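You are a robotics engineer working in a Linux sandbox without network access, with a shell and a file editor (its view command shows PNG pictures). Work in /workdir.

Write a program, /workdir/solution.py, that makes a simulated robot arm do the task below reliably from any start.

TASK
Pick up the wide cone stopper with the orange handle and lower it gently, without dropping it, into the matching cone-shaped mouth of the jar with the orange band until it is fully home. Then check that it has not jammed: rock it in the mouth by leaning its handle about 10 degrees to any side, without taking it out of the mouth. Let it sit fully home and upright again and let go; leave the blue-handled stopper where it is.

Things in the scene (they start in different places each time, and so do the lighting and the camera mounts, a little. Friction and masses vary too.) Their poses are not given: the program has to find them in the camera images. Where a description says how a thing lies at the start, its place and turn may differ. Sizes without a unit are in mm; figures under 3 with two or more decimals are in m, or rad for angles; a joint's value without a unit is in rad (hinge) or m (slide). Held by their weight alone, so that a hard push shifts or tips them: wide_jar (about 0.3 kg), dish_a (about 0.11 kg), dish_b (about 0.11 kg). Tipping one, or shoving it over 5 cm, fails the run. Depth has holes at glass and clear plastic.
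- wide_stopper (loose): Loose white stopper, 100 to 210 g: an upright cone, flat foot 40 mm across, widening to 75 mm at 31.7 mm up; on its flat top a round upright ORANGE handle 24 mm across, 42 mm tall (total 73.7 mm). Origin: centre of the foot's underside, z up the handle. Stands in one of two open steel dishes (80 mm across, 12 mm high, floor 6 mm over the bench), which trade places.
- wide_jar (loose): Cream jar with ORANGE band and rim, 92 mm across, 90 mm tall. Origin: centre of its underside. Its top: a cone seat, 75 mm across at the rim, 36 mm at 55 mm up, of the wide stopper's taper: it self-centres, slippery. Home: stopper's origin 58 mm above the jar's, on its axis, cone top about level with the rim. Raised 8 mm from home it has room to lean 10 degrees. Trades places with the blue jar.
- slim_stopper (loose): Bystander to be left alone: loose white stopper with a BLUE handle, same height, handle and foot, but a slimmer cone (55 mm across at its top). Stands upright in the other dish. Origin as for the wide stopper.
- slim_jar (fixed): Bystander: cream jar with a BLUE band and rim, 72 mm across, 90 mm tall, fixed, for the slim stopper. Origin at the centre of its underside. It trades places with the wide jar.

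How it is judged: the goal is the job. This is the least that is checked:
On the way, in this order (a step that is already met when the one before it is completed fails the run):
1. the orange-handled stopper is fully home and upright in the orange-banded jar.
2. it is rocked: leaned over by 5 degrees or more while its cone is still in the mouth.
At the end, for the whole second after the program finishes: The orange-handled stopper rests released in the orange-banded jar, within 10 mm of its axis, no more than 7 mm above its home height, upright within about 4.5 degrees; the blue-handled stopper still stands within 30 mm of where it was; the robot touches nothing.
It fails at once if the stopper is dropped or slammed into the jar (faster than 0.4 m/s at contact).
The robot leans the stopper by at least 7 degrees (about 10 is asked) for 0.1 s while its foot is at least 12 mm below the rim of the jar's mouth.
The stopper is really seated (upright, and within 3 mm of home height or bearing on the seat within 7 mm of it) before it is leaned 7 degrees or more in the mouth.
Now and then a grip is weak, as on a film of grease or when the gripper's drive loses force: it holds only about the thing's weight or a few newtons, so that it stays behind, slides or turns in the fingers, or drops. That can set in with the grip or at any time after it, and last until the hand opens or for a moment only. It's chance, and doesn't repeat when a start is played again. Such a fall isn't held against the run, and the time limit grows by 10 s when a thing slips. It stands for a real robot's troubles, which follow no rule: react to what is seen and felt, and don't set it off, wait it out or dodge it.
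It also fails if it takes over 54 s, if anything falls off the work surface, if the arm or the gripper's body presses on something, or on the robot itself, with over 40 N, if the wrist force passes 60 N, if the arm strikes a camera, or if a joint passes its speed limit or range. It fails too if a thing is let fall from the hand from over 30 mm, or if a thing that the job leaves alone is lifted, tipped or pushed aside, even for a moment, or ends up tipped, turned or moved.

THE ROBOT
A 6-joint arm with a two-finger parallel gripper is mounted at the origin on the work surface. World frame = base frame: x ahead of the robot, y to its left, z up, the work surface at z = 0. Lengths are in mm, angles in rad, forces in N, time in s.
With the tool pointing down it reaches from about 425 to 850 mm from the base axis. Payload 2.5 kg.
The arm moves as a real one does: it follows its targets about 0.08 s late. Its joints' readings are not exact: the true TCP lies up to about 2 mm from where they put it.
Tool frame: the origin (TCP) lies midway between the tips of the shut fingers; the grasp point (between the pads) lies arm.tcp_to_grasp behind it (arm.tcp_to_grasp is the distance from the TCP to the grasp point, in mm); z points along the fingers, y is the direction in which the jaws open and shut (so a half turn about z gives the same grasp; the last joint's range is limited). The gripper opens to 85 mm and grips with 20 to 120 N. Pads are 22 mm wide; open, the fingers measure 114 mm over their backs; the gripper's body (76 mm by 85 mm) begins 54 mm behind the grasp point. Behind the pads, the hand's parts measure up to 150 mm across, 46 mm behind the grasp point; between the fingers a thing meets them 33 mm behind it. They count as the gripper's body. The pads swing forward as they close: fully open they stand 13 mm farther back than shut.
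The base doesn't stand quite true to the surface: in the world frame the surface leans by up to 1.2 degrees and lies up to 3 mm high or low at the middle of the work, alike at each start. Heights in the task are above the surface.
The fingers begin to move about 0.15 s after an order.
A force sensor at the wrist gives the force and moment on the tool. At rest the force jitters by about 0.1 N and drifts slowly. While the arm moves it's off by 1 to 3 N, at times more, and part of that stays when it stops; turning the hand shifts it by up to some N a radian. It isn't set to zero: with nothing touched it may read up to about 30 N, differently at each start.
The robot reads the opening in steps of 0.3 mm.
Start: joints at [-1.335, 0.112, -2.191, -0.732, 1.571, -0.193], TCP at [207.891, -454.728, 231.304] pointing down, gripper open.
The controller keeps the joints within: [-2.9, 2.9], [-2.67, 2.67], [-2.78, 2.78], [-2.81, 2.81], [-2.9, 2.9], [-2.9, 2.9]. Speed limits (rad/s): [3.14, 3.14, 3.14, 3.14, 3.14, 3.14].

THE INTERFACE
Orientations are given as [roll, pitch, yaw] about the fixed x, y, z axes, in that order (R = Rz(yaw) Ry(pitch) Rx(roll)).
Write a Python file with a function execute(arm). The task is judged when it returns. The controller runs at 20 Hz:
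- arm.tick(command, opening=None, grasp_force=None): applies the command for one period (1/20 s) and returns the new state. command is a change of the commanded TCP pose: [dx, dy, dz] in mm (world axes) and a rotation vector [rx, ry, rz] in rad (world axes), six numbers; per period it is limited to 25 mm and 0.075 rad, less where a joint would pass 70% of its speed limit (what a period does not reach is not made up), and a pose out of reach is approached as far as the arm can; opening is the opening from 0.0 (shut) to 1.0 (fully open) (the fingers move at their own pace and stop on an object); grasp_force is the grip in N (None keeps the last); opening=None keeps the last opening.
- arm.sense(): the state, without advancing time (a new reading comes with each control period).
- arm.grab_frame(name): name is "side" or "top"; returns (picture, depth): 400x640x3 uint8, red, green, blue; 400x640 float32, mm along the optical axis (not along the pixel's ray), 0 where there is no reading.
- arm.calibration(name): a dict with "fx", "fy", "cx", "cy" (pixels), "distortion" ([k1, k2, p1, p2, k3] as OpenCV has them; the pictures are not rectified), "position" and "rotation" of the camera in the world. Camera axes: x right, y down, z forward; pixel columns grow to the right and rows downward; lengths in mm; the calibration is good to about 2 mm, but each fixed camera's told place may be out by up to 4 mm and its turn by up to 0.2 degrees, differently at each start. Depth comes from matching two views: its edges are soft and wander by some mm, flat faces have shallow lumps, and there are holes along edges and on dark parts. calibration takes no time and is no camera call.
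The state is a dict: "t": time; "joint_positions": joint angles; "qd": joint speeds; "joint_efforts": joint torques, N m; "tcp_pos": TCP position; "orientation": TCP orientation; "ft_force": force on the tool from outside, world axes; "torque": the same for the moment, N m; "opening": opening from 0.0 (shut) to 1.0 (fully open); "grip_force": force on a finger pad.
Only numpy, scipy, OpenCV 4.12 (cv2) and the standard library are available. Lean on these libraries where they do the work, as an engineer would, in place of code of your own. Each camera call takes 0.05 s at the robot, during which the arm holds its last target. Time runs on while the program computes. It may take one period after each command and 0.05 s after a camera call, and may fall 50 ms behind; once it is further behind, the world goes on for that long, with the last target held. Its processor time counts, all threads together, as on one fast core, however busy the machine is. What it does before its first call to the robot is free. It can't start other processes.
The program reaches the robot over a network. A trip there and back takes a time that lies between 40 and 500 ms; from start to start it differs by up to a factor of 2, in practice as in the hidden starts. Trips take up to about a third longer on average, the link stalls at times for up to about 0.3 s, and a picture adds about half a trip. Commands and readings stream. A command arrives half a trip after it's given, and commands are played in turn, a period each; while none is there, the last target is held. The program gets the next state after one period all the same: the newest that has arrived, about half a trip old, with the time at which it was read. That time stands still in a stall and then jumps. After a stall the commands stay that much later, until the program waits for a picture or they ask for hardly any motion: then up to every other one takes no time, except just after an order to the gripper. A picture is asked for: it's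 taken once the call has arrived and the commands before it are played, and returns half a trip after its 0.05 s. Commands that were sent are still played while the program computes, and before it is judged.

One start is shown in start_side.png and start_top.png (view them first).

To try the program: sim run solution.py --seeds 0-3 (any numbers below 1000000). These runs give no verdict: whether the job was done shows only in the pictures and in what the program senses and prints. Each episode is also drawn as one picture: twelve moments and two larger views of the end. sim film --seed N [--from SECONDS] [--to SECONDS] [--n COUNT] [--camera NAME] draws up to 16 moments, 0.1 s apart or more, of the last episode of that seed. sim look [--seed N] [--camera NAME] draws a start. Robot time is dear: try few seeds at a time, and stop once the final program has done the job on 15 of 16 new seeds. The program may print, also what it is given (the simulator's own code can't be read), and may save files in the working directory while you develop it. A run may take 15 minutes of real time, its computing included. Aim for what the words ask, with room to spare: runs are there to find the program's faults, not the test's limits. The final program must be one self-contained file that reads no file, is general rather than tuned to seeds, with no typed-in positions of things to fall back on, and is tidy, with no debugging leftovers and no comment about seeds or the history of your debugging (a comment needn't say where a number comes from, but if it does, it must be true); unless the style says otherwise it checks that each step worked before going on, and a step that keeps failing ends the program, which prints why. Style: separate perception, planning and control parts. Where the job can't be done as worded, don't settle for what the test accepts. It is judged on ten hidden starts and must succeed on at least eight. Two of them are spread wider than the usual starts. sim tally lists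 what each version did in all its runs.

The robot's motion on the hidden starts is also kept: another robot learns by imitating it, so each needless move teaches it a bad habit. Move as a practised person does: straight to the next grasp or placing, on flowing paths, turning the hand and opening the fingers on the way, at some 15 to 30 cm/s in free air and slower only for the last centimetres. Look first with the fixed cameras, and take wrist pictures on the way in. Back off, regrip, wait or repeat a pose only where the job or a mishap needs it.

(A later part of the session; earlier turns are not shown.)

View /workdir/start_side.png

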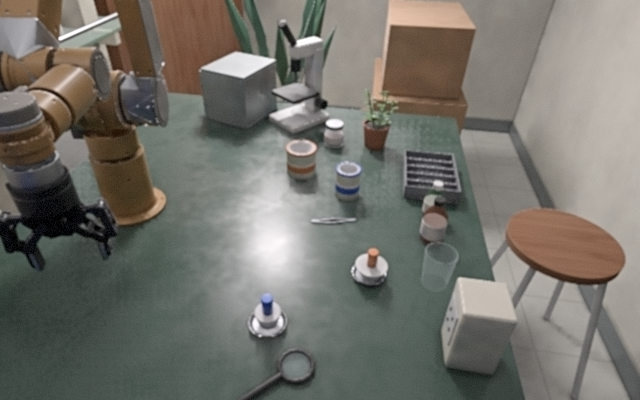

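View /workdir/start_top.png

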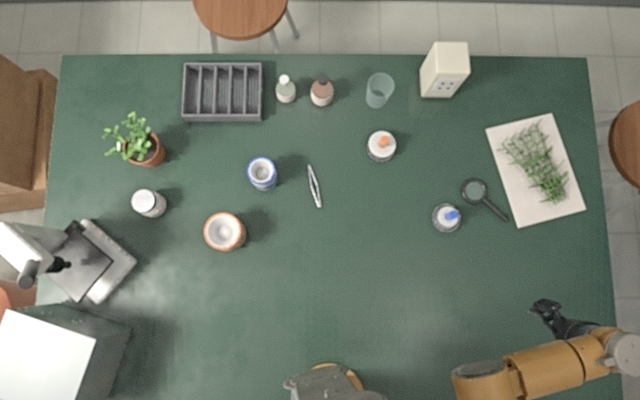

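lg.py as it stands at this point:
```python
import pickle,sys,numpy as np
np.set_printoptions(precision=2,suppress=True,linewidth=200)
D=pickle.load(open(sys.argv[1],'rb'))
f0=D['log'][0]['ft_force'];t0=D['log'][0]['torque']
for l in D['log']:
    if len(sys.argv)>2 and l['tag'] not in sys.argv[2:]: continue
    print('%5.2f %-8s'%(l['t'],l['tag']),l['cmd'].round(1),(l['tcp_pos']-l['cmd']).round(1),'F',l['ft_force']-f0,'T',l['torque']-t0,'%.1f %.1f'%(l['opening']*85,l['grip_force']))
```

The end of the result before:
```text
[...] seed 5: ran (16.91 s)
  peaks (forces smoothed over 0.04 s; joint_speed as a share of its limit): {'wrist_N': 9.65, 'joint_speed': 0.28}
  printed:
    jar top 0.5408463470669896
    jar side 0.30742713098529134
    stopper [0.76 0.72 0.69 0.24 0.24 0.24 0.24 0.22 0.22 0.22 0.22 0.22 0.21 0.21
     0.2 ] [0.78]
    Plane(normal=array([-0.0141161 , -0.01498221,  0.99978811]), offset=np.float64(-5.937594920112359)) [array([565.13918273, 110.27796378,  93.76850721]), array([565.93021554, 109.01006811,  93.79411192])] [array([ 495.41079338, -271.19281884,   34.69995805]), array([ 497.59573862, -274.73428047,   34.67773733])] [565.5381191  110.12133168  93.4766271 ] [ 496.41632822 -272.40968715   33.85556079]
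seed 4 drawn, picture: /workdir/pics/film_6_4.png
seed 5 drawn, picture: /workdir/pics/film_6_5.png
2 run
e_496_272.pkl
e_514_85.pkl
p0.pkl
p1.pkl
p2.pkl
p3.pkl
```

```bash
cd /workdir; python3 lg.py data/e_496_272.pkl | awk 'NR%3==0 || /seek|seated|raise/'; python3 lg.py data/e_514_85.pkl close seek seated raise seek2 open
```

View /workdir/pics/film_6_5.png

```text
 0.36 approach [ 214.  -449.2  226.2] [-6.2 -4.   1.7] F [-0.89  0.24  0.14] T [-0.01  0.04 -0.  ] 85.0 0.0
 0.51 approach [ 233.3 -437.2  221.1] [-15.7 -11.6   6.8] F [-0.56  0.01 -0.06] T [-0.02  0.04  0.01] 71.7 0.0
 0.66 approach [ 265.1 -417.4  212.8] [-25.  -17.5  10.4] F [-0.34 -0.85  0.14] T [-0.05  0.04 -0.01] 59.5 0.0
 0.81 approach [ 300.9 -395.1  203.5] [-27.  -18.6  11. ] F [ 0.29  1.35 -0.57] T [ 0.01 -0.01 -0.01] 59.5 0.0
 0.96 approach [ 336.6 -372.8  194.1] [-26.8 -18.5  10.8] F [-0.49  1.02  0.21] T [ 0.01 -0.   -0.02] 59.5 0.0
 1.11 approach [ 372.4 -350.5  184.8] [-27.4 -17.5   9.7] F [-1.28 -0.36  0.99] T [ 0.01  0.03 -0.02] 59.5 0.0
 1.26 approach [ 408.1 -328.2  175.5] [-27.4 -17.7   9.8] F [-0.8   0.39  0.32] T [-0.01  0.   -0.05] 59.5 0.0
 1.41 approach [ 442.2 -306.9  166.4] [-25.8 -16.7   9.3] F [ 1.05 -1.26 -0.08] T [-0.03 -0.01 -0.08] 59.5 0.0
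 1.56 approach [ 467.1 -291.4  153.4] [-18.2 -12.   13. ] F [ 1.35  0.44 -0.41] T [ 0.02 -0.02 -0.07] 59.5 0.0
 1.71 approach [ 484.3 -280.6  132.9] [-12.   -8.5  19.1] F [0.14 0.   0.43] T [ 0.03  0.   -0.06] 59.5 0.0
 1.85 approach [ 493.7 -274.5  105. ] [-6.7 -5.3 26.2] F [1.13 0.05 0.06] T [ 0.03 -0.02 -0.08] 59.5 0.0
 2.01 approach [ 495.8 -273.1   76.7] [-0.5 -1.5 23.4] F [1.06 0.32 1.01] T [ 0.04 -0.05 -0.07] 59.5 0.0
 2.16 approach [ 496.  -272.8   62.1] [-0.7 -0.2 11. ] F [ 0.62 -0.09 -0.45] T [-0.02  0.   -0.08] 59.5 0.0
 2.31 approach [ 496.2 -272.7   50.2] [ 0.  -1.  11.1] F [ 0.1  -0.57  0.76] T [ 0.01 -0.01 -0.08] 59.5 0.0
 2.46 approach [ 496.3 -272.5   42.9] [ 0.4 -1.4  7.9] F [-0.09 -0.29  0.54] T [ 0.01 -0.01 -0.08] 59.5 0.0
 2.61 close    [ 496.3 -272.5   42.9] [-0.1 -1.   2.5] F [-0.03 -0.01 -0.24] T [ 0.    0.02 -0.08] 59.5 0.0
 2.76 close    [ 496.3 -272.5   42.9] [ 0.3 -1.3  3. ] F [ 0.05 -0.17 -0.25] T [-0.    0.03 -0.08] 58.9 0.0
 2.91 close    [ 496.3 -272.5   42.9] [ 0.4 -1.3  3. ] F [ 0.16 -0.07 -0.2 ] T [ 0.01  0.02 -0.08] 37.6 0.0
 3.06 close    [ 496.3 -272.5   42.9] [ 0.6 -1.4  3.5] F [ 0.56 -0.03  0.69] T [-0.04 -0.05 -0.09] 22.9 30.0
 3.21 close    [ 496.3 -272.5   42.9] [ 0.6 -1.5  3.5] F [ 0.28 -0.2  -0.89] T [-0.01  0.01 -0.08] 22.9 29.9
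 3.36 close    [ 496.3 -272.5   42.9] [ 0.6 -1.4  3.5] F [ 0.11 -0.08 -1.  ] T [-0.01  0.02 -0.08] 22.9 29.9
 3.51 close    [ 496.3 -272.5   42.9] [ 0.5 -1.4  3.5] F [ 0.23 -0.07 -1.01] T [-0.02  0.01 -0.08] 22.9 29.9
 3.66 carry    [ 496.2 -272.6   46.3] [ 0.5 -1.3  0.1] F [ 0.18 -0.15 -1.56] T [-0.02  0.01 -0.08] 22.9 29.9
 3.81 carry    [ 496.  -272.8   61.5] [ 0.3 -1.  -9.7] F [-0.51  0.4  -1.89] T [ 0.03  0.1  -0.08] 22.9 29.8
 3.96 carry    [ 495.6 -273.3   91.3] [ -0.4  -0.2 -29.7] F [-0.01  0.28 -2.61] T [ 0.04  0.04 -0.07] 22.9 29.8
 4.11 carry    [ 495.7 -270.8  123.8] [ -0.5  -3.4 -33.4] F [-0.22  0.16 -1.63] T [-0.02  0.01 -0.08] 22.9 29.8
 4.26 carry    [ 497.5 -259.3  148. ] [ -2.5 -14.  -23. ] F [ 0.64  0.28 -0.05] T [-0.05  0.03 -0.07] 22.9 29.8
 4.41 carry    [ 501.2 -238.3  163.3] [ -4.8 -24.8 -13.1] F [ 0.52 -0.18 -0.35] T [-0.04  0.04 -0.09] 22.9 29.8
 4.56 carry    [ 506.4 -209.1  169.4] [ -5.6 -34.4  -1.9] F [-0.02 -0.58 -0.53] T [-0.06  0.02 -0.09] 22.9 29.8
 4.71 carry    [ 513.7 -169.   170.5] [ -7.9 -45.5   3.3] F [-0.05 -0.24 -0.63] T [-0.06  0.03 -0.08] 22.9 29.8
 4.86 carry    [ 521.4 -126.9  171.5] [ -9.5 -47.6   1.9] F [-0.83  0.94 -0.79] T [-0.    0.03 -0.08] 22.9 29.8
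 5.01 carry    [529.1 -84.8 172.6] [ -9.3 -47.5   2.1] F [-0.05  0.54 -1.55] T [ 0.03 -0.01 -0.07] 22.9 29.8
 5.16 carry    [536.7 -42.7 173.6] [ -9.1 -47.6   2.3] F [ 1.77 -0.16 -0.16] T [-0.01  0.   -0.08] 22.9 29.8
 5.31 carry    [544.4  -0.7 174.7] [ -9.6 -47.6   2.7] F [ 0.98 -0.61 -1.52] T [-0.02  0.02 -0.1 ] 22.9 29.8
 5.46 carry    [552.1  41.4 175.7] [ -9.3 -47.8   3.4] F [ 0.39  0.66 -2.24] T [-0.02  0.03 -0.09] 22.9 29.8
 5.61 carry    [558.9  78.5 172.1] [ -8.4 -42.9   8. ] F [ 0.61  0.17 -1.84] T [ 0.    0.03 -0.08] 22.9 29.8
 5.76 carry    [563.2 101.5 159. ] [ -5.6 -27.5  18.8] F [ 0.38  1.04 -0.26] T [ 0.06 -0.02 -0.09] 22.9 29.8
 5.91 carry    [564.7 108.8 143.6] [ -2.8 -10.4  21.8] F [0.16 0.99 0.4 ] T [ 0.07 -0.03 -0.07] 22.9 29.8
 6.06 carry    [564.9 109.5 136.5] [-1.6 -2.3 11.7] F [ 0.77  0.12 -1.79] T [ 0.02 -0.03 -0.1 ] 22.9 29.8
 6.21 hover    [564.9 109.5 136.5] [-0.4 -2.   3.5] F [-0.   -0.12 -1.91] T [ 0.01  0.03 -0.07] 22.9 29.8
 6.58 hover    [564.9 109.5 136.5] [ 0.  -1.6  3.7] F [ 0.13  0.14 -1.02] T [ 0.01  0.02 -0.08] 22.9 29.8
 6.73 down     [565.  109.5 133.2] [-0.  -1.6  6.7] F [ 0.13 -0.25 -0.97] T [-0.    0.01 -0.09] 22.9 29.8
 6.88 down     [565.1 109.7 124.5] [ 1.4 -1.6 11.6] F [ 0.66  0.48 -0.82] T [ 0.01 -0.01 -0.07] 22.9 29.8
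 7.03 down     [565.2 109.8 115.7] [ 0.2 -1.6  9.7] F [ 0.42 -0.22 -1.47] T [-0.01  0.02 -0.08] 22.9 29.8
 7.18 down     [565.3 109.8 112.5] [ 0.1 -1.5  4.5] F [-0.3   0.16 -1.25] T [-0.    0.   -0.08] 22.9 29.8
 7.33 seek     [565.3 109.8 112.1] [ 0.2 -1.5  3.4] F [ 0.02  0.11 -0.37] T [ 0.01  0.01 -0.06] 22.9 29.8
 7.38 seek     [565.3 109.8 111.8] [ 0.2 -1.5  3.7] F [ 0.41 -0.27 -0.86] T [-0.01  0.   -0.08] 22.9 29.8
 7.43 seek     [565.3 109.9 111.4] [ 0.  -1.5  3.8] F [-0.03 -0.13 -1.49] T [ 0.    0.04 -0.08] 22.9 29.8
 7.48 seek     [565.3 109.9 111.1] [ 0.5 -1.5  4.6] F [ 0.44  0.2  -0.73] T [ 0.01  0.02 -0.07] 22.9 29.8
 7.53 seek     [565.3 109.9 110.7] [ 0.8 -1.5  5.2] F [ 0.55  0.23 -0.62] T [ 0.02 -0.01 -0.07] 22.9 29.8
 7.58 seek     [565.3 109.9 110.4] [ 0.6 -1.5  4.9] F [ 0.2  -0.16 -1.19] T [ 0.    0.02 -0.08] 22.9 29.8
 7.63 seek     [565.3 109.9 110. ] [ 0.5 -1.5  4.8] F [ 0.21  0.08 -1.15] T [ 0.01  0.02 -0.07] 22.9 29.8
 7.68 seek     [565.3 109.9 109.7] [ 0.5 -1.6  4.7] F [-0.02  0.01 -1.21] T [ 0.    0.02 -0.07] 22.9 29.8
 7.73 seek     [565.3 109.9 109.3] [ 0.5 -1.6  4.6] F [ 0.21  0.14 -1.23] T [-0.    0.03 -0.07] 22.9 29.8
 7.78 seek     [565.3 109.9 109. ] [ 0.4 -1.6  4.5] F [ 0.27 -0.11 -1.05] T [ 0.01  0.03 -0.07] 22.9 29.8
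 7.83 seek     [565.3 109.9 108.6] [ 0.4 -1.6  4.4] F [ 0.03  0.06 -1.21] T [-0.    0.03 -0.07] 22.9 29.8
 7.88 seek     [565.3 109.9 108.3] [ 0.4 -1.6  4.4] F [ 0.42  0.03 -1.05] T [ 0.    0.03 -0.07] 22.9 29.8
 7.93 seek     [565.3 109.9 107.9] [ 0.3 -1.6  4.3] F [ 0.15 -0.   -1.22] T [ 0.01  0.03 -0.07] 22.9 29.8
 7.98 seek     [565.3 109.9 107.6] [ 0.3 -1.6  4.3] F [ 0.08  0.14 -1.15] T [ 0.01  0.02 -0.07] 22.9 29.8
 8.03 seek     [565.3 109.9 107.2] [ 0.3 -1.6  4.3] F [ 0.22  0.24 -1.09] T [ 0.01  0.01 -0.08] 22.9 29.8
 8.08 seek     [565.3 109.9 106.9] [ 0.3 -1.6  4.3] F [ 0.29 -0.01 -0.92] T [ 0.02  0.01 -0.07] 22.9 29.8
 8.13 seek     [565.4 109.9 106.5] [ 0.3 -1.6  4.3] F [ 0.09  0.46 -0.89] T [ 0.03  0.01 -0.06] 22.9 29.8
 8.18 seek     [565.4 109.9 106.2] [ 0.3 -1.6  4.3] F [ 0.17 -0.06 -0.82] T [ 0.02  0.01 -0.07] 22.9 29.8
 8.23 seek     [565.4 109.9 105.8] [ 0.3 -1.5  4.3] F [ 0.23  0.2  -1.03] T [ 0.02  0.01 -0.07] 22.9 29.8
 8.28 seek     [565.4 109.9 105.5] [ 0.3 -1.5  4.3] F [ 0.01  0.23 -0.97] T [ 0.02  0.02 -0.07] 22.9 29.8
 8.33 seek     [565.4 109.9 105.1] [ 0.3 -1.5  4.3] F [ 0.21  0.33 -0.69] T [ 0.02  0.01 -0.07] 22.9 29.8
 8.38 seek     [565.4 110.  104.8] [ 0.3 -1.5  4.3] F [ 0.34  0.2  -1.12] T [ 0.02  0.01 -0.08] 22.9 29.8
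 8.43 seek     [565.4 110.  104.4] [ 0.3 -1.5  4.3] F [ 0.49  0.12 -0.73] T [ 0.01 -0.   -0.08] 22.9 29.8
 8.48 seek     [565.4 110.  104.1] [ 0.3 -1.5  4.3] F [ 0.38  0.17 -0.87] T [ 0.02 -0.01 -0.08] 22.9 29.8
 8.53 seek     [565.4 110.  103.7] [ 0.3 -1.5  4.3] F [ 0.42  0.27 -0.87] T [ 0.03 -0.01 -0.08] 22.9 29.8
 8.58 seek     [565.4 110.  103.4] [ 0.3 -1.5  4.3] F [ 0.69  0.4  -0.83] T [ 0.03 -0.01 -0.08] 22.9 29.8
 8.63 seek     [565.4 110.  103. ] [ 0.3 -1.5  4.3] F [ 0.53  0.3  -0.94] T [ 0.02 -0.   -0.08] 22.9 29.8
 8.68 seek     [565.4 110.  102.7] [ 0.3 -1.5  4.3] F [ 0.67  0.1  -1.  ] T [ 0.01 -0.01 -0.08] 22.9 29.8
 8.73 seek     [565.4 110.  102.3] [ 0.3 -1.5  4.3] F [ 0.57  0.13 -0.87] T [ 0.02 -0.   -0.08] 22.9 29.9
 8.78 seek     [565.4 110.  102. ] [ 0.3 -1.5  4.3] F [ 0.48  0.12 -0.58] T [ 0.02 -0.02 -0.08] 22.9 29.9
 8.83 seek     [565.4 110.  101.6] [ 0.4 -1.5  4.4] F [ 0.62  0.08 -0.27] T [ 0.02 -0.05 -0.07] 22.9 29.9
 8.88 seek     [565.4 110.  101.3] [ 0.5 -1.5  4.5] F [ 0.66  0.1  -0.05] T [ 0.02 -0.1  -0.08] 22.9 29.9
 8.93 seek     [565.4 110.  100.9] [ 0.6 -1.5  4.6] F [0.66 0.04 0.17] T [ 0.05 -0.1  -0.08] 22.9 29.9
 8.98 seek     [565.4 110.  100.6] [ 0.7 -1.4  4.7] F [0.79 0.27 0.48] T [ 0.09 -0.13 -0.09] 22.9 30.0
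 9.03 seek     [565.4 110.  100.2] [ 0.8 -1.4  4.9] F [-0.78  0.28  2.76] T [ 0.1   0.23 -0.07] 22.9 30.2
 9.08 seek     [565.4 110.   99.9] [ 0.9 -1.4  5.1] F [-3.    0.29  6.32] T [ 0.08  0.68 -0.07] 22.9 30.5
 9.13 seated   [565.4 110.   99.9] [ 1.1 -1.4  5.1] F [-2.88  0.53  7.74] T [ 0.07  0.71 -0.06] 22.9 30.7
 9.18 seated   [565.4 110.   99.9] [ 1.3 -1.4  5.1] F [-3.26  0.2   9.35] T [ 0.07  0.79 -0.07] 22.9 30.8
 9.23 seated   [565.4 110.   99.9] [ 1.4 -1.4  5.1] F [-3.44  0.11  9.56] T [ 0.05  0.81 -0.07] 22.9 30.8
 9.28 seated   [565.4 110.   99.9] [ 1.4 -1.4  5.1] F [-3.31  0.15  9.33] T [ 0.06  0.8  -0.07] 22.9 30.8
 9.32 seated   [565.4 110.   99.9] [ 1.4 -1.4  5.1] F [-3.01  0.25  9.54] T [ 0.06  0.8  -0.08] 22.9 30.8
 9.38 seated   [565.4 110.   99.9] [ 1.4 -1.4  5.1] F [-3.44  0.27  9.55] T [ 0.06  0.8  -0.07] 22.9 30.8
 9.43 seated   [565.4 110.   99.9] [ 1.4 -1.4  5.1] F [-3.27  0.16  9.42] T [ 0.05  0.8  -0.06] 22.9 30.8
 9.48 seated   [565.4 110.   99.9] [ 1.4 -1.4  5.1] F [-3.41  0.09  9.53] T [ 0.06  0.8  -0.07] 22.9 30.8
 9.65 raise    [565.4 110.  100.8] [ 1.4 -1.4  4.1] F [-3.21  0.05  9.59] T [ 0.06  0.8  -0.07] 22.9 30.8
 9.70 raise    [565.4 110.  102.5] [ 1.5 -1.4  2.4] F [-3.27  0.14  9.35] T [ 0.05  0.8  -0.07] 22.9 30.8
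 9.75 raise    [565.4 110.  104.4] [ 1.4 -1.4  0.5] F [-1.17  0.18  6.5 ] T [ 0.09  0.32 -0.07] 22.9 30.5
 9.80 raise    [565.4 109.9 106.3] [ 0.9 -1.5 -1.2] F [2.07 0.16 0.17] T [ 0.1  -0.33 -0.08] 22.9 30.0
 9.85 raise    [565.3 109.9 108.2] [-0.3 -1.5 -2.6] F [ 0.46 -0.06 -1.2 ] T [ 0.01 -0.09 -0.07] 22.9 29.9
 9.90 raise    [565.3 109.9 109.9] [-0.6 -1.4 -2.6] F [-0.    0.61 -1.18] T [ 0.02  0.02 -0.07] 22.9 29.9
 9.95 raise    [565.3 109.9 110.9] [-0.5 -1.4 -1.2] F [ 0.36  0.01 -1.14] T [-0.01 -0.01 -0.09] 22.9 29.9
10.00 raise    [565.3 109.9 110.9] [-0.6 -1.4  0.9] F [ 0.1   0.03 -0.82] T [-0.01  0.01 -0.08] 22.9 29.9
10.05 raise    [565.3 109.9 110.9] [-0.5 -1.3  2.5] F [ 0.19  0.19 -0.57] T [ 0.01  0.01 -0.08] 22.9 29.9
10.10 raise    [565.3 109.9 110.9] [-0.1 -1.4  3.3] F [ 0.5   0.2  -0.66] T [-0.01 -0.01 -0.08] 22.9 29.9
10.15 raise    [565.3 109.9 110.9] [-0.1 -1.4  3.3] F [ 0.66  0.12 -1.21] T [-0.01 -0.01 -0.09] 22.9 29.9
10.20 raise    [565.3 109.9 110.9] [-0.3 -1.4  3. ] F [ 0.32  0.08 -1.66] T [ 0.    0.02 -0.08] 22.9 29.9
10.42 lean     [565.3 109.9 110.9] [ 0.1 -1.4  3.4] F [ 0.66  0.1  -1.31] T [-0.01  0.   -0.08] 22.9 29.9
10.57 lean     [565.  109.8 110.9] [ 1.5 -1.2  4.9] F [ 0.41 -0.11 -0.64] T [-0.02  0.   -0.09] 22.9 29.9
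10.72 lean     [564.5 109.7 110.8] [ 1.8 -0.8  5.4] F [ 0.65 -0.11 -1.19] T [-0.01  0.06 -0.12] 22.9 29.9
10.87 lean     [564.1 109.7 110.8] [ 1.7 -0.9  5.1] F [ 0.23 -0.05 -1.04] T [ 0.03  0.12 -0.14] 22.9 29.9
11.02 lean     [563.8 109.6 110.7] [ 1.3 -1.   4.7] F [-0.12 -0.03 -0.8 ] T [ 0.03  0.2  -0.15] 22.9 29.9
11.17 lean     [563.7 109.6 110.7] [ 0.8 -1.1  4. ] F [ 0.2   0.21 -1.29] T [ 0.03  0.24 -0.16] 22.9 29.9
11.43 lean     [563.8 109.6 110.7] [ 0.8 -1.3  4.3] F [ 0.14 -0.04 -1.1 ] T [ 0.04  0.22 -0.16] 22.9 29.9
11.58 lean     [564.1 109.7 110.8] [-1.  -1.4  1.9] F [ 0.24  0.67 -1.69] T [ 0.05  0.25 -0.16] 22.9 29.9
11.73 lean     [564.5 109.7 110.8] [-1.2 -2.2  1.4] F [-0.11 -0.13 -0.91] T [ 0.02  0.17 -0.14] 22.9 29.9
11.88 lean     [565.  109.8 110.9] [-0.9 -2.2  1.9] F [ 0.19 -0.41 -0.74] T [ 0.    0.11 -0.11] 22.9 29.9
12.03 lean     [565.3 109.9 110.9] [-0.6 -2.1  2.3] F [ 0.5  -0.08 -0.64] T [ 0.01  0.02 -0.09] 22.9 29.9
12.18 lean     [565.3 109.9 110.9] [-0.2 -2.1  2.5] F [ 0.62 -0.23 -0.93] T [-0.01 -0.   -0.08] 22.9 29.9
12.23 seek2    [565.3 109.9 110.5] [-0.3 -2.1  2.8] F [ 0.49  0.09 -0.86] T [ 0.    0.   -0.08] 22.9 29.9
12.28 seek2    [565.3 109.9 110.2] [-0.5 -2.   3. ] F [ 0.26 -0.17 -1.31] T [-0.01  0.02 -0.07] 22.9 29.9
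12.33 seek2    [565.3 109.9 109.8] [-0.5 -1.9  3.3] F [-0.16 -0.08 -1.03] T [-0.01  0.03 -0.08] 22.9 29.9
12.38 seek2    [565.3 109.9 109.5] [-0.5 -1.8  3.7] F [ 0.06 -0.12 -1.12] T [-0.01  0.02 -0.07] 22.9 29.9
12.43 seek2    [565.3 109.9 109.1] [-0.3 -1.7  4.2] F [ 0.08 -0.11 -1.08] T [-0.01  0.02 -0.09] 22.9 29.9
12.48 seek2    [565.3 109.9 108.8] [-0.2 -1.6  4.4] F [ 0.28  0.12 -1.11] T [ 0.    0.01 -0.07] 22.9 29.9
12.53 seek2    [565.3 109.9 108.4] [-0.1 -1.6  4.4] F [ 0.12 -0.22 -1.09] T [-0.01  0.02 -0.07] 22.9 29.9
12.58 seek2    [565.3 109.9 108.1] [-0.  -1.6  4.4] F [ 0.03 -0.13 -0.96] T [ 0.    0.02 -0.08] 22.9 29.9
12.63 seek2    [565.3 109.9 107.7] [ 0.  -1.5  4.4] F [ 0.06 -0.24 -0.79] T [-0.    0.02 -0.07] 22.9 29.9
12.68 seek2    [565.3 109.9 107.4] [ 0.1 -1.5  4.3] F [-0.01 -0.45 -0.98] T [-0.01  0.01 -0.08] 22.9 29.9
12.73 seek2    [565.3 109.9 107. ] [ 0.1 -1.5  4.3] F [-0.01  0.04 -0.98] T [-0.    0.02 -0.07] 22.9 29.9
12.78 seek2    [565.4 109.9 106.7] [ 0.1 -1.5  4.3] F [ 0.   -0.13 -0.65] T [ 0.02  0.01 -0.07] 22.9 29.9
12.83 seek2    [565.4 109.9 106.3] [ 0.2 -1.5  4.3] F [ 0.07  0.03 -0.73] T [ 0.01  0.02 -0.06] 22.9 29.9
12.88 seek2    [565.4 109.9 106. ] [ 0.2 -1.5  4.3] F [-0.11  0.03 -0.76] T [ 0.01  0.01 -0.07] 22.9 29.9
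12.93 seek2    [565.4 109.9 105.6] [ 0.3 -1.5  4.3] F [ 0.22 -0.06 -0.93] T [ 0.02  0.01 -0.07] 22.9 29.9
12.98 seek2    [565.4 109.9 105.3] [ 0.3 -1.5  4.3] F [ 0.04  0.13 -0.75] T [ 0.02  0.   -0.08] 22.9 29.9
13.03 seek2    [565.4 109.9 104.9] [ 0.4 -1.5  4.3] F [ 0.14 -0.15 -0.92] T [ 0.01  0.01 -0.08] 22.9 29.9
13.08 seek2    [565.4 110.  104.6] [ 0.4 -1.5  4.4] F [ 0.4   0.14 -0.83] T [ 0.01  0.02 -0.07] 22.9 29.9
13.13 seek2    [565.4 110.  104.2] [ 0.4 -1.5  4.4] F [ 0.03 -0.01 -1.23] T [-0.    0.02 -0.08] 22.9 29.9
13.18 seek2    [565.4 110.  103.9] [ 0.5 -1.5  4.4] F [ 0.18 -0.22 -1.24] T [ 0.    0.02 -0.07] 22.9 29.9
13.23 seek2    [565.4 110.  103.5] [ 0.5 -1.5  4.4] F [ 0.   -0.03 -1.17] T [-0.    0.01 -0.08] 22.9 29.9
13.28 seek2    [565.4 110.  103.2] [ 0.6 -1.5  4.5] F [ 0.36 -0.19 -1.19] T [-0.01  0.01 -0.08] 22.9 29.9
13.33 seek2    [565.4 110.  102.8] [ 0.6 -1.5  4.5] F [ 0.58 -0.05 -1.  ] T [-0.01  0.   -0.08] 22.9 29.9
13.38 seek2    [565.4 110.  102.5] [ 0.6 -1.5  4.5] F [ 0.3  -0.21 -1.13] T [-0.01  0.01 -0.08] 22.9 29.9
13.43 seek2    [565.4 110.  102.1] [ 0.7 -1.5  4.5] F [-0.32 -0.3  -0.41] T [-0.02  0.15 -0.09] 22.9 29.9
13.48 seek2    [565.4 110.  101.8] [ 0.7 -1.5  4.6] F [-0.99 -0.2  -0.07] T [-0.03  0.28 -0.08] 22.9 30.0
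13.53 seek2    [565.4 110.  101.4] [ 0.8 -1.5  4.7] F [-0.86 -0.23 -0.02] T [-0.02  0.28 -0.07] 22.9 30.0
13.58 seek2    [565.4 110.  101.1] [ 0.7 -1.5  4.7] F [-0.96 -0.06  0.13] T [-0.02  0.28 -0.08] 22.9 30.0
13.63 seek2    [565.4 110.  100.7] [ 0.6 -1.6  4.6] F [-1.26 -0.57  0.62] T [-0.08  0.32 -0.08] 22.9 30.0
13.68 seek2    [565.4 110.  100.4] [ 0.7 -1.6  4.8] F [-1.49 -0.64  2.35] T [-0.06  0.4  -0.08] 22.9 30.2
13.83 open     [565.4 110.  100.4] [ 1.2 -1.5  4.6] F [-2.52 -0.34  6.37] T [-0.05  0.64 -0.08] 22.9 30.6
13.98 open     [565.4 110.  100.4] [ 1.3 -1.5  4.6] F [-2.55 -0.44  6.22] T [-0.05  0.65 -0.08] 22.9 30.6
14.13 open     [565.4 110.  100.4] [ 0.4 -1.5  3.5] F [ 0.15  0.14 -0.23] T [ 0.01  0.03 -0.07] 37.3 0.0
14.28 open     [565.4 110.  100.4] [ 0.4 -1.5  3.5] F [ 0.42  0.09 -0.28] T [ 0.01  0.01 -0.08] 58.7 0.0
14.43 open     [565.4 110.  100.4] [ 0.4 -1.5  3.5] F [ 0.26  0.11 -0.28] T [ 0.01  0.02 -0.07] 59.5 0.0
14.58 up       [565.3 109.9 107.7] [ 0.2 -1.4 -4. ] F [ 0.8   0.22 -0.14] T [ 0.02 -0.01 -0.07] 59.5 0.0
14.73 up       [565.  109.6 129.8] [ -1.5  -1.2 -17.3] F [ 0.42  0.6  -0.41] T [ 0.    0.01 -0.08] 59.5 0.0
14.88 up       [564.6 109.1 160. ] [ -1.3  -0.7 -21.6] F [ 0.1  -0.21 -0.67] T [ 0.01  0.01 -0.08] 59.5 0.0
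15.03 up       [564.4 108.9 177.1] [ 0.2 -0.4 -7.9] F [0.44 1.11 1.18] T [ 0.03 -0.   -0.07] 59.5 0.0
15.18 up       [564.3 108.8 180.4] [-0.1 -0.4  2.6] F [-0.28  0.51  0.97] T [ 0.03  0.03 -0.07] 59.5 0.0
 3.06 close    [514.  -85.7  45. ] [ 0.4 -1.1  6.7] F [ 0.54  0.11 -0.61] T [0.   0.   0.01] 59.5 0.0
 3.11 close    [514.  -85.7  45. ] [-0.1 -1.   3.8] F [-0.13  0.46 -0.53] T [0.01 0.02 0.01] 59.5 0.0
 3.16 close    [514.  -85.7  45. ] [-0.3 -0.9  2.5] F [ 0.    0.43 -0.29] T [0.03 0.02 0.01] 59.5 0.0
 3.21 close    [514.  -85.7  45. ] [ 0.1 -1.   2.9] F [0.58 0.58 0.32] T [0.01 0.01 0.01] 59.5 0.0
 3.26 close    [514.  -85.7  45. ] [ 0.5 -1.1  3.3] F [0.98 0.27 0.26] T [ 0.01 -0.02  0.01] 59.5 0.0
 3.31 close    [514.  -85.7  45. ] [ 0.3 -1.1  3. ] F [0.14 0.35 0.16] T [0.01 0.03 0.01] 59.5 0.0
 3.36 close    [514.  -85.7  45. ] [ 0.4 -1.1  3.2] F [0.61 0.61 0.37] T [0.01 0.   0.01] 57.1 0.0
 3.41 close    [514.  -85.7  45. ] [ 0.5 -1.2  3.2] F [0.77 0.46 0.48] T [ 0.01 -0.01  0.01] 50.1 0.0
 3.46 close    [514.  -85.7  45. ] [ 0.3 -1.1  3.1] F [ 0.78  0.4  -0.01] T [0.02 0.01 0.  ] 42.8 0.0
 3.51 close    [514.  -85.7  45. ] [ 0.4 -1.1  3.2] F [0.69 0.54 0.35] T [ 0.01 -0.01  0.01] 35.2 0.0
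 3.56 close    [514.  -85.7  45. ] [ 0.6 -1.1  3.4] F [1.42 0.24 0.84] T [ 0.02 -0.25 -0.01] 27.6 0.7
 3.61 close    [514.  -85.7  45. ] [ 0.7 -1.2  3.7] F [1.02 1.01 0.11] T [ 0.04 -0.04  0.  ] 22.9 29.6
 3.66 close    [514.  -85.7  45. ] [ 0.7 -1.3  3.6] F [0.55 0.66 0.75] T [ 0.04 -0.    0.  ] 22.9 29.8
 3.71 close    [514.  -85.7  45. ] [ 0.6 -1.3  3.6] F [0.6  0.59 1.08] T [ 0. -0.  0.] 22.9 29.8
 3.76 close    [514.  -85.7  45. ] [ 0.6 -1.3  3.6] F [0.57 0.76 0.69] T [ 0.02 -0.    0.01] 22.9 29.8
 3.81 close    [514.  -85.7  45. ] [ 0.6 -1.3  3.6] F [0.57 0.66 0.47] T [ 0.08 -0.01  0.01] 22.9 29.8
 3.86 close    [514.  -85.7  45. ] [ 0.6 -1.3  3.6] F [0.67 0.84 0.27] T [ 0.08 -0.02  0.01] 22.9 29.8
 3.91 close    [514.  -85.7  45. ] [ 0.6 -1.4  3.6] F [0.64 0.84 0.13] T [ 0.08 -0.03  0.01] 22.9 29.8
 3.96 close    [514.  -85.7  45. ] [ 0.6 -1.4  3.6] F [0.61 0.81 0.25] T [ 0.08 -0.03  0.  ] 22.9 29.8
 3.97 close    [514.  -85.7  45. ] [ 0.6 -1.4  3.6] F [0.6  0.96 0.33] T [ 0.09 -0.02  0.01] 22.9 29.8
 3.97 close    [514.  -85.7  45. ] [ 0.6 -1.4  3.6] F [0.6  0.96 0.33] T [ 0.09 -0.02  0.01] 22.9 29.8
 3.97 close    [514.  -85.7  45. ] [ 0.6 -1.4  3.6] F [0.6  0.96 0.33] T [ 0.09 -0.02  0.01] 22.9 29.8
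 7.81 seek     [672.3 214.6 113.7] [-0.2 -1.6  2.7] F [ 0.68  0.38 -1.76] T [0.   0.02 0.  ] 22.9 29.6
 7.85 seek     [672.3 214.6 113.3] [ 0.3 -1.5  3.9] F [ 1.01  0.66 -0.42] T [ 0.02 -0.03  0.01] 22.9 29.6
 7.90 seek     [672.3 214.6 113. ] [ 0.3 -1.5  4.2] F [ 0.95  0.97 -0.85] T [ 0.02 -0.01  0.01] 22.9 29.6
 7.95 seek     [672.3 214.6 112.6] [ 0.  -1.6  4. ] F [ 0.26  1.13 -1.66] T [0.02 0.03 0.  ] 22.9 29.6
 8.00 seek     [672.3 214.6 112.3] [ 0.3 -1.5  4.7] F [ 0.28  1.19 -1.25] T [0.02 0.01 0.  ] 22.9 29.6
 8.05 seek     [672.3 214.6 111.9] [ 0.8 -1.4  5.5] F [ 0.79  0.76 -0.66] T [ 0.02 -0.02  0.  ] 22.9 29.6
 8.10 seek     [672.3 214.6 111.6] [ 0.7 -1.5  5.5] F [ 0.31  0.46 -1.14] T [0.01 0.   0.01] 22.9 29.6
 8.15 seek     [672.3 214.6 111.2] [ 0.5 -1.5  5.1] F [ 0.27  0.36 -1.26] T [0.02 0.01 0.01] 22.9 29.6
 8.20 seek     [672.3 214.6 110.9] [ 0.5 -1.5  5. ] F [ 0.6   0.6  -1.37] T [ 0.02 -0.    0.  ] 22.9 29.6
 8.25 seek     [672.3 214.7 110.5] [ 0.5 -1.5  4.9] F [ 0.69  0.84 -0.91] T [0.02 0.   0.01] 22.9 29.6
 8.30 seek     [672.3 214.7 110.2] [ 0.4 -1.5  4.8] F [ 0.46  1.   -0.9 ] T [0.02 0.   0.  ] 22.9 29.6
 8.35 seek     [672.3 214.7 109.8] [ 0.4 -1.5  4.7] F [ 0.26  0.85 -1.11] T [0.02 0.01 0.  ] 22.9 29.6
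 8.40 seek     [672.3 214.7 109.5] [ 0.4 -1.5  4.6] F [ 0.27  0.84 -1.12] T [0.01 0.   0.  ] 22.9 29.6
 8.45 seek     [672.3 214.7 109.1] [ 0.3 -1.5  4.6] F [ 0.23  0.8  -1.13] T [0.02 0.01 0.  ] 22.9 29.6
 8.50 seek     [672.4 214.7 108.8] [ 0.3 -1.5  4.6] F [ 0.05  0.73 -1.14] T [0.02 0.01 0.01] 22.9 29.6
 8.55 seek     [672.4 214.7 108.4] [ 0.3 -1.6  4.6] F [ 0.37  0.61 -1.25] T [0.01 0.   0.01] 22.9 29.6
 8.60 seek     [672.4 214.7 108.1] [ 0.3 -1.6  4.6] F [ 0.32  0.29 -1.33] T [0.01 0.01 0.01] 22.9 29.6
 8.65 seek     [672.4 214.7 107.7] [ 0.3 -1.6  4.5] F [ 0.53  0.27 -1.13] T [0.   0.01 0.01] 22.9 29.6
 8.70 seek     [672.4 214.7 107.4] [ 0.3 -1.6  4.5] F [ 0.51  0.35 -1.21] T [-0.    0.01  0.01] 22.9 29.6
 8.75 seek     [672.4 214.7 107. ] [ 0.3 -1.6  4.5] F [ 0.37  0.35 -1.3 ] T [0.   0.01 0.01] 22.9 29.6
 8.80 seek     [672.4 214.7 106.7] [ 0.3 -1.5  4.6] F [ 0.62  0.53 -0.75] T [ 0.06 -0.01  0.01] 22.9 29.6
 8.85 seek     [672.4 214.7 106.3] [ 0.4 -1.4  4.7] F [ 0.32  0.54 -0.69] T [ 0.08 -0.02  0.02] 22.9 29.6
 8.90 seek     [672.4 214.7 106. ] [ 0.4 -1.3  4.8] F [ 0.66  0.7  -0.3 ] T [ 0.1  -0.04  0.01] 22.9 29.7
 8.95 seek     [672.4 214.7 105.6] [ 0.5 -1.2  4.9] F [0.78 0.78 0.08] T [ 0.15 -0.09  0.01] 22.9 29.7
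 9.00 seek     [672.4 214.7 105.3] [ 0.6 -1.2  5. ] F [ 0.96  0.86 -0.01] T [ 0.19 -0.11  0.01] 22.9 29.7
 9.05 seek     [672.4 214.7 104.9] [ 0.6 -1.1  5.1] F [0.55 1.2  0.49] T [ 0.22 -0.12  0.02] 22.9 29.7
 9.10 seek     [672.4 214.7 104.6] [ 0.6 -1.1  5. ] F [1.09 0.99 0.65] T [ 0.2  -0.14  0.01] 22.9 29.7
 9.15 seek     [672.4 214.7 104.2] [ 0.5 -1.2  4.9] F [1.1  1.18 0.67] T [ 0.18 -0.16  0.  ] 22.9 29.7
 9.20 seek     [672.4 214.7 103.9] [ 0.5 -1.3  4.8] F [0.93 1.18 0.82] T [ 0.16 -0.17  0.02] 22.9 29.7
 9.25 seek     [672.4 214.7 103.5] [ 0.5 -1.3  4.8] F [1.22 0.98 0.69] T [ 0.16 -0.19  0.  ] 22.9 29.7
 9.30 seek     [672.4 214.7 103.2] [ 0.4 -1.3  4.8] F [1.11 0.89 0.64] T [ 0.16 -0.18  0.01] 22.9 29.8
 9.35 seek     [672.4 214.8 102.8] [ 0.4 -1.3  4.8] F [0.86 0.89 0.94] T [ 0.15 -0.2   0.01] 22.9 29.8
 9.40 seek     [672.4 214.8 102.5] [ 0.4 -1.3  4.7] F [1.03 0.92 0.85] T [ 0.15 -0.2   0.  ] 22.9 29.8
 9.45 seek     [672.4 214.8 102.1] [ 0.5 -1.3  4.8] F [1.13 0.82 1.69] T [ 0.15 -0.2   0.01] 22.9 29.8
 9.50 seek     [672.4 214.8 101.8] [ 0.6 -1.3  5.1] F [-0.72  0.37  3.68] T [0.07 0.23 0.02] 22.9 30.0
 9.55 seated   [672.4 214.8 101.8] [ 0.7 -1.3  5. ] F [-2.53 -0.    6.36] T [-0.03  0.66  0.02] 22.9 30.3
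 9.60 seated   [672.4 214.8 101.8] [ 0.9 -1.2  5. ] F [-2.61 -0.1   7.11] T [-0.03  0.65  0.02] 22.9 30.4
 9.65 seated   [672.4 214.8 101.8] [ 1.  -1.2  5. ] F [-2.59 -0.27  8.06] T [-0.04  0.69  0.02] 22.9 30.4
 9.70 seated   [672.4 214.8 101.8] [ 1.1 -1.2  5. ] F [-2.7  -0.19  8.02] T [-0.07  0.7   0.02] 22.9 30.5
 9.75 seated   [672.4 214.8 101.8] [ 1.1 -1.2  5. ] F [-2.66 -0.12  8.  ] T [-0.05  0.7   0.01] 22.9 30.4
 9.80 seated   [672.4 214.8 101.8] [ 1.1 -1.2  5. ] F [-2.72 -0.22  7.93] T [-0.06  0.71  0.03] 22.9 30.4
 9.85 seated   [672.4 214.8 101.8] [ 1.  -1.2  5. ] F [-2.68 -0.41  7.79] T [-0.06  0.7   0.02] 22.9 30.4
 9.90 seated   [672.4 214.8 101.8] [ 1.1 -1.2  5. ] F [-2.8  -0.37  7.77] T [-0.05  0.7   0.02] 22.9 30.4
10.10 raise    [672.4 214.8 102.7] [ 1.1 -1.2  4. ] F [-2.52 -0.18  7.92] T [-0.06  0.7   0.02] 22.9 30.4
10.15 raise    [672.4 214.7 104.4] [ 1.1 -1.2  2.3] F [-2.76 -0.25  7.83] T [-0.06  0.7   0.02] 22.9 30.4
10.20 raise    [672.4 214.7 106.3] [ 1.1 -1.1  0.4] F [-2.69 -0.14  7.84] T [-0.06  0.7   0.02] 22.9 30.4
10.25 raise    [672.4 214.7 108.2] [ 1.  -1.1 -1.4] F [0.75 0.63 4.13] T [ 0.09 -0.06  0.01] 22.9 30.1
10.30 raise    [672.3 214.7 110.1] [ 0.3 -1.4 -3.2] F [1.27 0.52 0.15] T [ 0.08 -0.25  0.01] 22.9 29.8
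10.35 raise    [672.3 214.6 111.8] [-0.6 -1.6 -4.4] F [ 0.69  0.36 -1.91] T [ 0.   -0.12  0.  ] 22.9 29.6
10.40 raise    [672.3 214.6 112.8] [-1.  -1.6 -3.6] F [-0.29  0.63 -1.51] T [-0.    0.03  0.01] 22.9 29.6
10.45 raise    [672.3 214.6 112.8] [-0.7 -1.5 -1. ] F [ 0.06  0.54 -1.12] T [0.01 0.01 0.01] 22.9 29.6
10.50 raise    [672.3 214.6 112.8] [-0.5 -1.6  1.3] F [-0.11  0.07 -0.69] T [0.01 0.01 0.01] 22.9 29.6
10.55 raise    [672.3 214.6 112.8] [-0.3 -1.5  2.6] F [ 0.04  0.54 -0.58] T [0.01 0.01 0.01] 22.9 29.6
10.60 raise    [672.3 214.6 112.8] [-0.2 -1.4  3. ] F [ 0.38  0.56 -0.97] T [0.02 0.01 0.  ] 22.9 29.6
10.65 raise    [672.3 214.6 112.8] [-0.4 -1.5  2.6] F [ 0.14  0.28 -1.48] T [-0.    0.01  0.01] 22.9 29.6
12.75 seek2    [672.3 214.6 112.4] [-0.5 -1.   2.1] F [ 0.1   0.33 -0.73] T [ 0.01 -0.01  0.01] 22.9 29.6
12.80 seek2    [672.3 214.6 112.1] [-0.7 -1.   2.4] F [ 0.13  0.09 -0.99] T [0.01 0.02 0.01] 22.9 29.6
12.85 seek2    [672.3 214.6 111.7] [-0.7 -0.9  2.8] F [-0.    0.24 -0.8 ] T [0.01 0.02 0.01] 22.9 29.6
12.90 seek2    [672.3 214.6 111.4] [-0.7 -1.   3.2] F [ 0.09  0.3  -0.79] T [0.01 0.01 0.01] 22.9 29.6
12.95 seek2    [672.3 214.6 111. ] [-0.6 -1.2  3.5] F [-0.1   0.12 -1.03] T [0.   0.02 0.02] 22.9 29.6
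13.00 seek2    [672.3 214.6 110.7] [-0.5 -1.4  3.9] F [ 0.08  0.26 -0.83] T [-0.    0.02  0.01] 22.9 29.6
13.05 seek2    [672.3 214.7 110.3] [-0.3 -1.4  4.5] F [-0.13  0.38 -0.63] T [0.01 0.02 0.02] 22.9 29.6
13.10 seek2    [672.3 214.7 110. ] [-0.1 -1.4  5. ] F [-0.05  0.44 -1.02] T [0.   0.02 0.01] 22.9 29.6
13.15 seek2    [672.3 214.7 109.6] [ 0.2 -1.4  5.4] F [ 0.1   0.42 -0.76] T [0.01 0.01 0.01] 22.9 29.6
13.20 seek2    [672.3 214.7 109.3] [ 0.3 -1.5  5.3] F [ 0.31  0.69 -0.63] T [0.01 0.02 0.01] 22.9 29.6
13.25 seek2    [672.4 214.7 108.9] [ 0.2 -1.5  5.1] F [ 0.2   0.63 -0.76] T [0.01 0.02 0.01] 22.9 29.6
13.30 seek2    [672.4 214.7 108.6] [ 0.2 -1.5  4.8] F [ 0.22  0.64 -0.59] T [0.01 0.01 0.01] 22.9 29.6
13.35 seek2    [672.4 214.7 108.2] [ 0.2 -1.5  4.7] F [ 0.04  0.64 -0.59] T [0.02 0.01 0.  ] 22.9 29.6
13.40 seek2    [672.4 214.7 107.9] [ 0.3 -1.5  4.7] F [ 0.21  0.55 -0.7 ] T [0.01 0.01 0.01] 22.9 29.6
13.45 seek2    [672.4 214.7 107.5] [ 0.3 -1.5  4.7] F [ 0.36  0.59 -0.76] T [0.02 0.01 0.01] 22.9 29.6
13.50 seek2    [672.4 214.7 107.2] [ 0.3 -1.5  4.7] F [ 0.04  0.53 -1.04] T [0.01 0.01 0.01] 22.9 29.6
13.55 seek2    [672.4 214.7 106.8] [ 0.4 -1.5  4.7] F [ 0.23  0.42 -0.99] T [0.01 0.01 0.01] 22.9 29.6
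13.60 seek2    [672.4 214.7 106.5] [ 0.4 -1.5  4.7] F [ 0.17  0.59 -0.83] T [0.01 0.02 0.01] 22.9 29.6
13.65 seek2    [672.4 214.7 106.1] [ 0.4 -1.5  4.7] F [ 0.23  0.69 -0.93] T [0.02 0.01 0.01] 22.9 29.6
13.70 seek2    [672.4 214.7 105.8] [ 0.5 -1.5  4.7] F [ 0.15  0.86 -0.99] T [0.02 0.01 0.02] 22.9 29.6
13.75 seek2    [672.4 214.7 105.4] [ 0.5 -1.5  4.7] F [ 0.34  0.37 -1.03] T [0.02 0.01 0.  ] 22.9 29.6
13.80 seek2    [672.4 214.7 105.1] [ 0.5 -1.5  4.8] F [ 0.35  0.57 -0.97] T [0.01 0.01 0.01] 22.9 29.6
13.85 seek2    [672.4 214.7 104.7] [ 0.6 -1.5  4.8] F [ 0.39  0.54 -0.98] T [0.01 0.01 0.  ] 22.9 29.6
13.90 seek2    [672.4 214.7 104.4] [ 0.6 -1.5  4.8] F [ 0.33  0.72 -0.98] T [0.02 0.01 0.  ] 22.9 29.6
13.95 seek2    [672.4 214.7 104. ] [ 0.6 -1.5  4.8] F [ 0.21  0.6  -0.82] T [0.01 0.04 0.01] 22.9 29.6
14.00 seek2    [672.4 214.7 103.7] [ 0.6 -1.5  4.9] F [-0.72  0.5   0.22] T [-0.01  0.25  0.01] 22.9 29.7
14.05 seek2    [672.4 214.7 103.3] [ 0.7 -1.4  5. ] F [-0.51  0.42  0.3 ] T [-0.01  0.22  0.01] 22.9 29.7
14.10 seek2    [672.4 214.8 103. ] [ 0.7 -1.4  5.1] F [-0.56  0.5   0.29] T [0.01 0.23 0.01] 22.9 29.7
14.15 seek2    [672.4 214.8 102.6] [ 0.6 -1.5  5. ] F [-0.69  0.3   0.6 ] T [-0.03  0.26  0.01] 22.9 29.7
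14.20 seek2    [672.4 214.8 102.3] [ 0.6 -1.5  4.9] F [-0.98 -0.15  0.88] T [-0.05  0.27  0.02] 22.9 29.8
14.25 seek2    [672.4 214.8 101.9] [ 0.6 -1.5  5. ] F [-1.32  0.08  2.24] T [-0.07  0.4   0.02] 22.9 30.0
14.30 seek2    [672.4 214.8 101.6] [ 0.8 -1.5  5.3] F [-1.42  0.08  2.47] T [-0.08  0.38  0.02] 22.9 30.0
14.35 open     [672.4 214.8 101.6] [ 1.  -1.4  5.3] F [-1.76  0.07  3.9 ] T [-0.08  0.46  0.01] 22.9 30.1
14.40 open     [672.4 214.8 101.6] [ 1.2 -1.4  5.2] F [-2.07 -0.11  5.4 ] T [-0.09  0.55  0.02] 22.9 30.2
14.45 open     [672.4 214.8 101.6] [ 1.4 -1.3  5.2] F [-2.38 -0.22  6.71] T [-0.1   0.6   0.01] 22.9 30.4
14.50 open     [672.4 214.8 101.6] [ 1.4 -1.4  5.2] F [-2.55 -0.07  6.8 ] T [-0.09  0.62  0.01] 22.9 30.4
14.55 open     [672.4 214.8 101.6] [ 1.4 -1.3  5.2] F [-2.33  0.11  6.56] T [-0.09  0.6   0.01] 22.9 30.4
14.60 open     [672.4 214.8 101.6] [ 1.4 -1.3  5.2] F [-2.38 -0.02  6.58] T [-0.09  0.6   0.02] 22.9 30.4
14.65 open     [672.4 214.8 101.6] [ 1.4 -1.3  5.2] F [-2.48 -0.01  6.67] T [-0.1   0.61  0.02] 22.9 30.4
14.70 open     [672.4 214.8 101.6] [ 1.3 -1.4  4.9] F [0.27 0.72 0.75] T [0.02 0.   0.01] 25.3 0.0
14.76 open     [672.4 214.8 101.6] [ 0.4 -1.6  3.4] F [ 0.15 -0.17 -0.16] T [-0.    0.03  0.01] 33.6 0.0
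14.80 open     [672.4 214.8 101.6] [ 0.1 -1.6  3. ] F [ 0.31 -0.02  0.05] T [0.   0.02 0.01] 39.9 0.0
14.85 open     [672.4 214.8 101.6] [ 0.2 -1.6  3.1] F [ 0.21 -0.    0.46] T [0.01 0.02 0.01] 47.2 0.0
14.90 open     [672.4 214.8 101.6] [ 0.3 -1.6  3.2] F [0.33 0.26 0.33] T [0.   0.   0.01] 54.8 0.0
14.95 open     [672.4 214.8 101.6] [ 0.2 -1.6  3.1] F [0.3  0.12 0.16] T [-0.    0.01  0.01] 59.2 0.0
15.00 open     [672.4 214.8 101.6] [ 0.1 -1.6  3. ] F [ 0.31  0.05 -0.  ] T [0.   0.01 0.01] 59.5 0.0
15.05 open     [672.4 214.8 101.6] [ 0.2 -1.6  3.1] F [ 0.46 -0.2   0.06] T [-0.    0.01  0.01] 59.5 0.0
```

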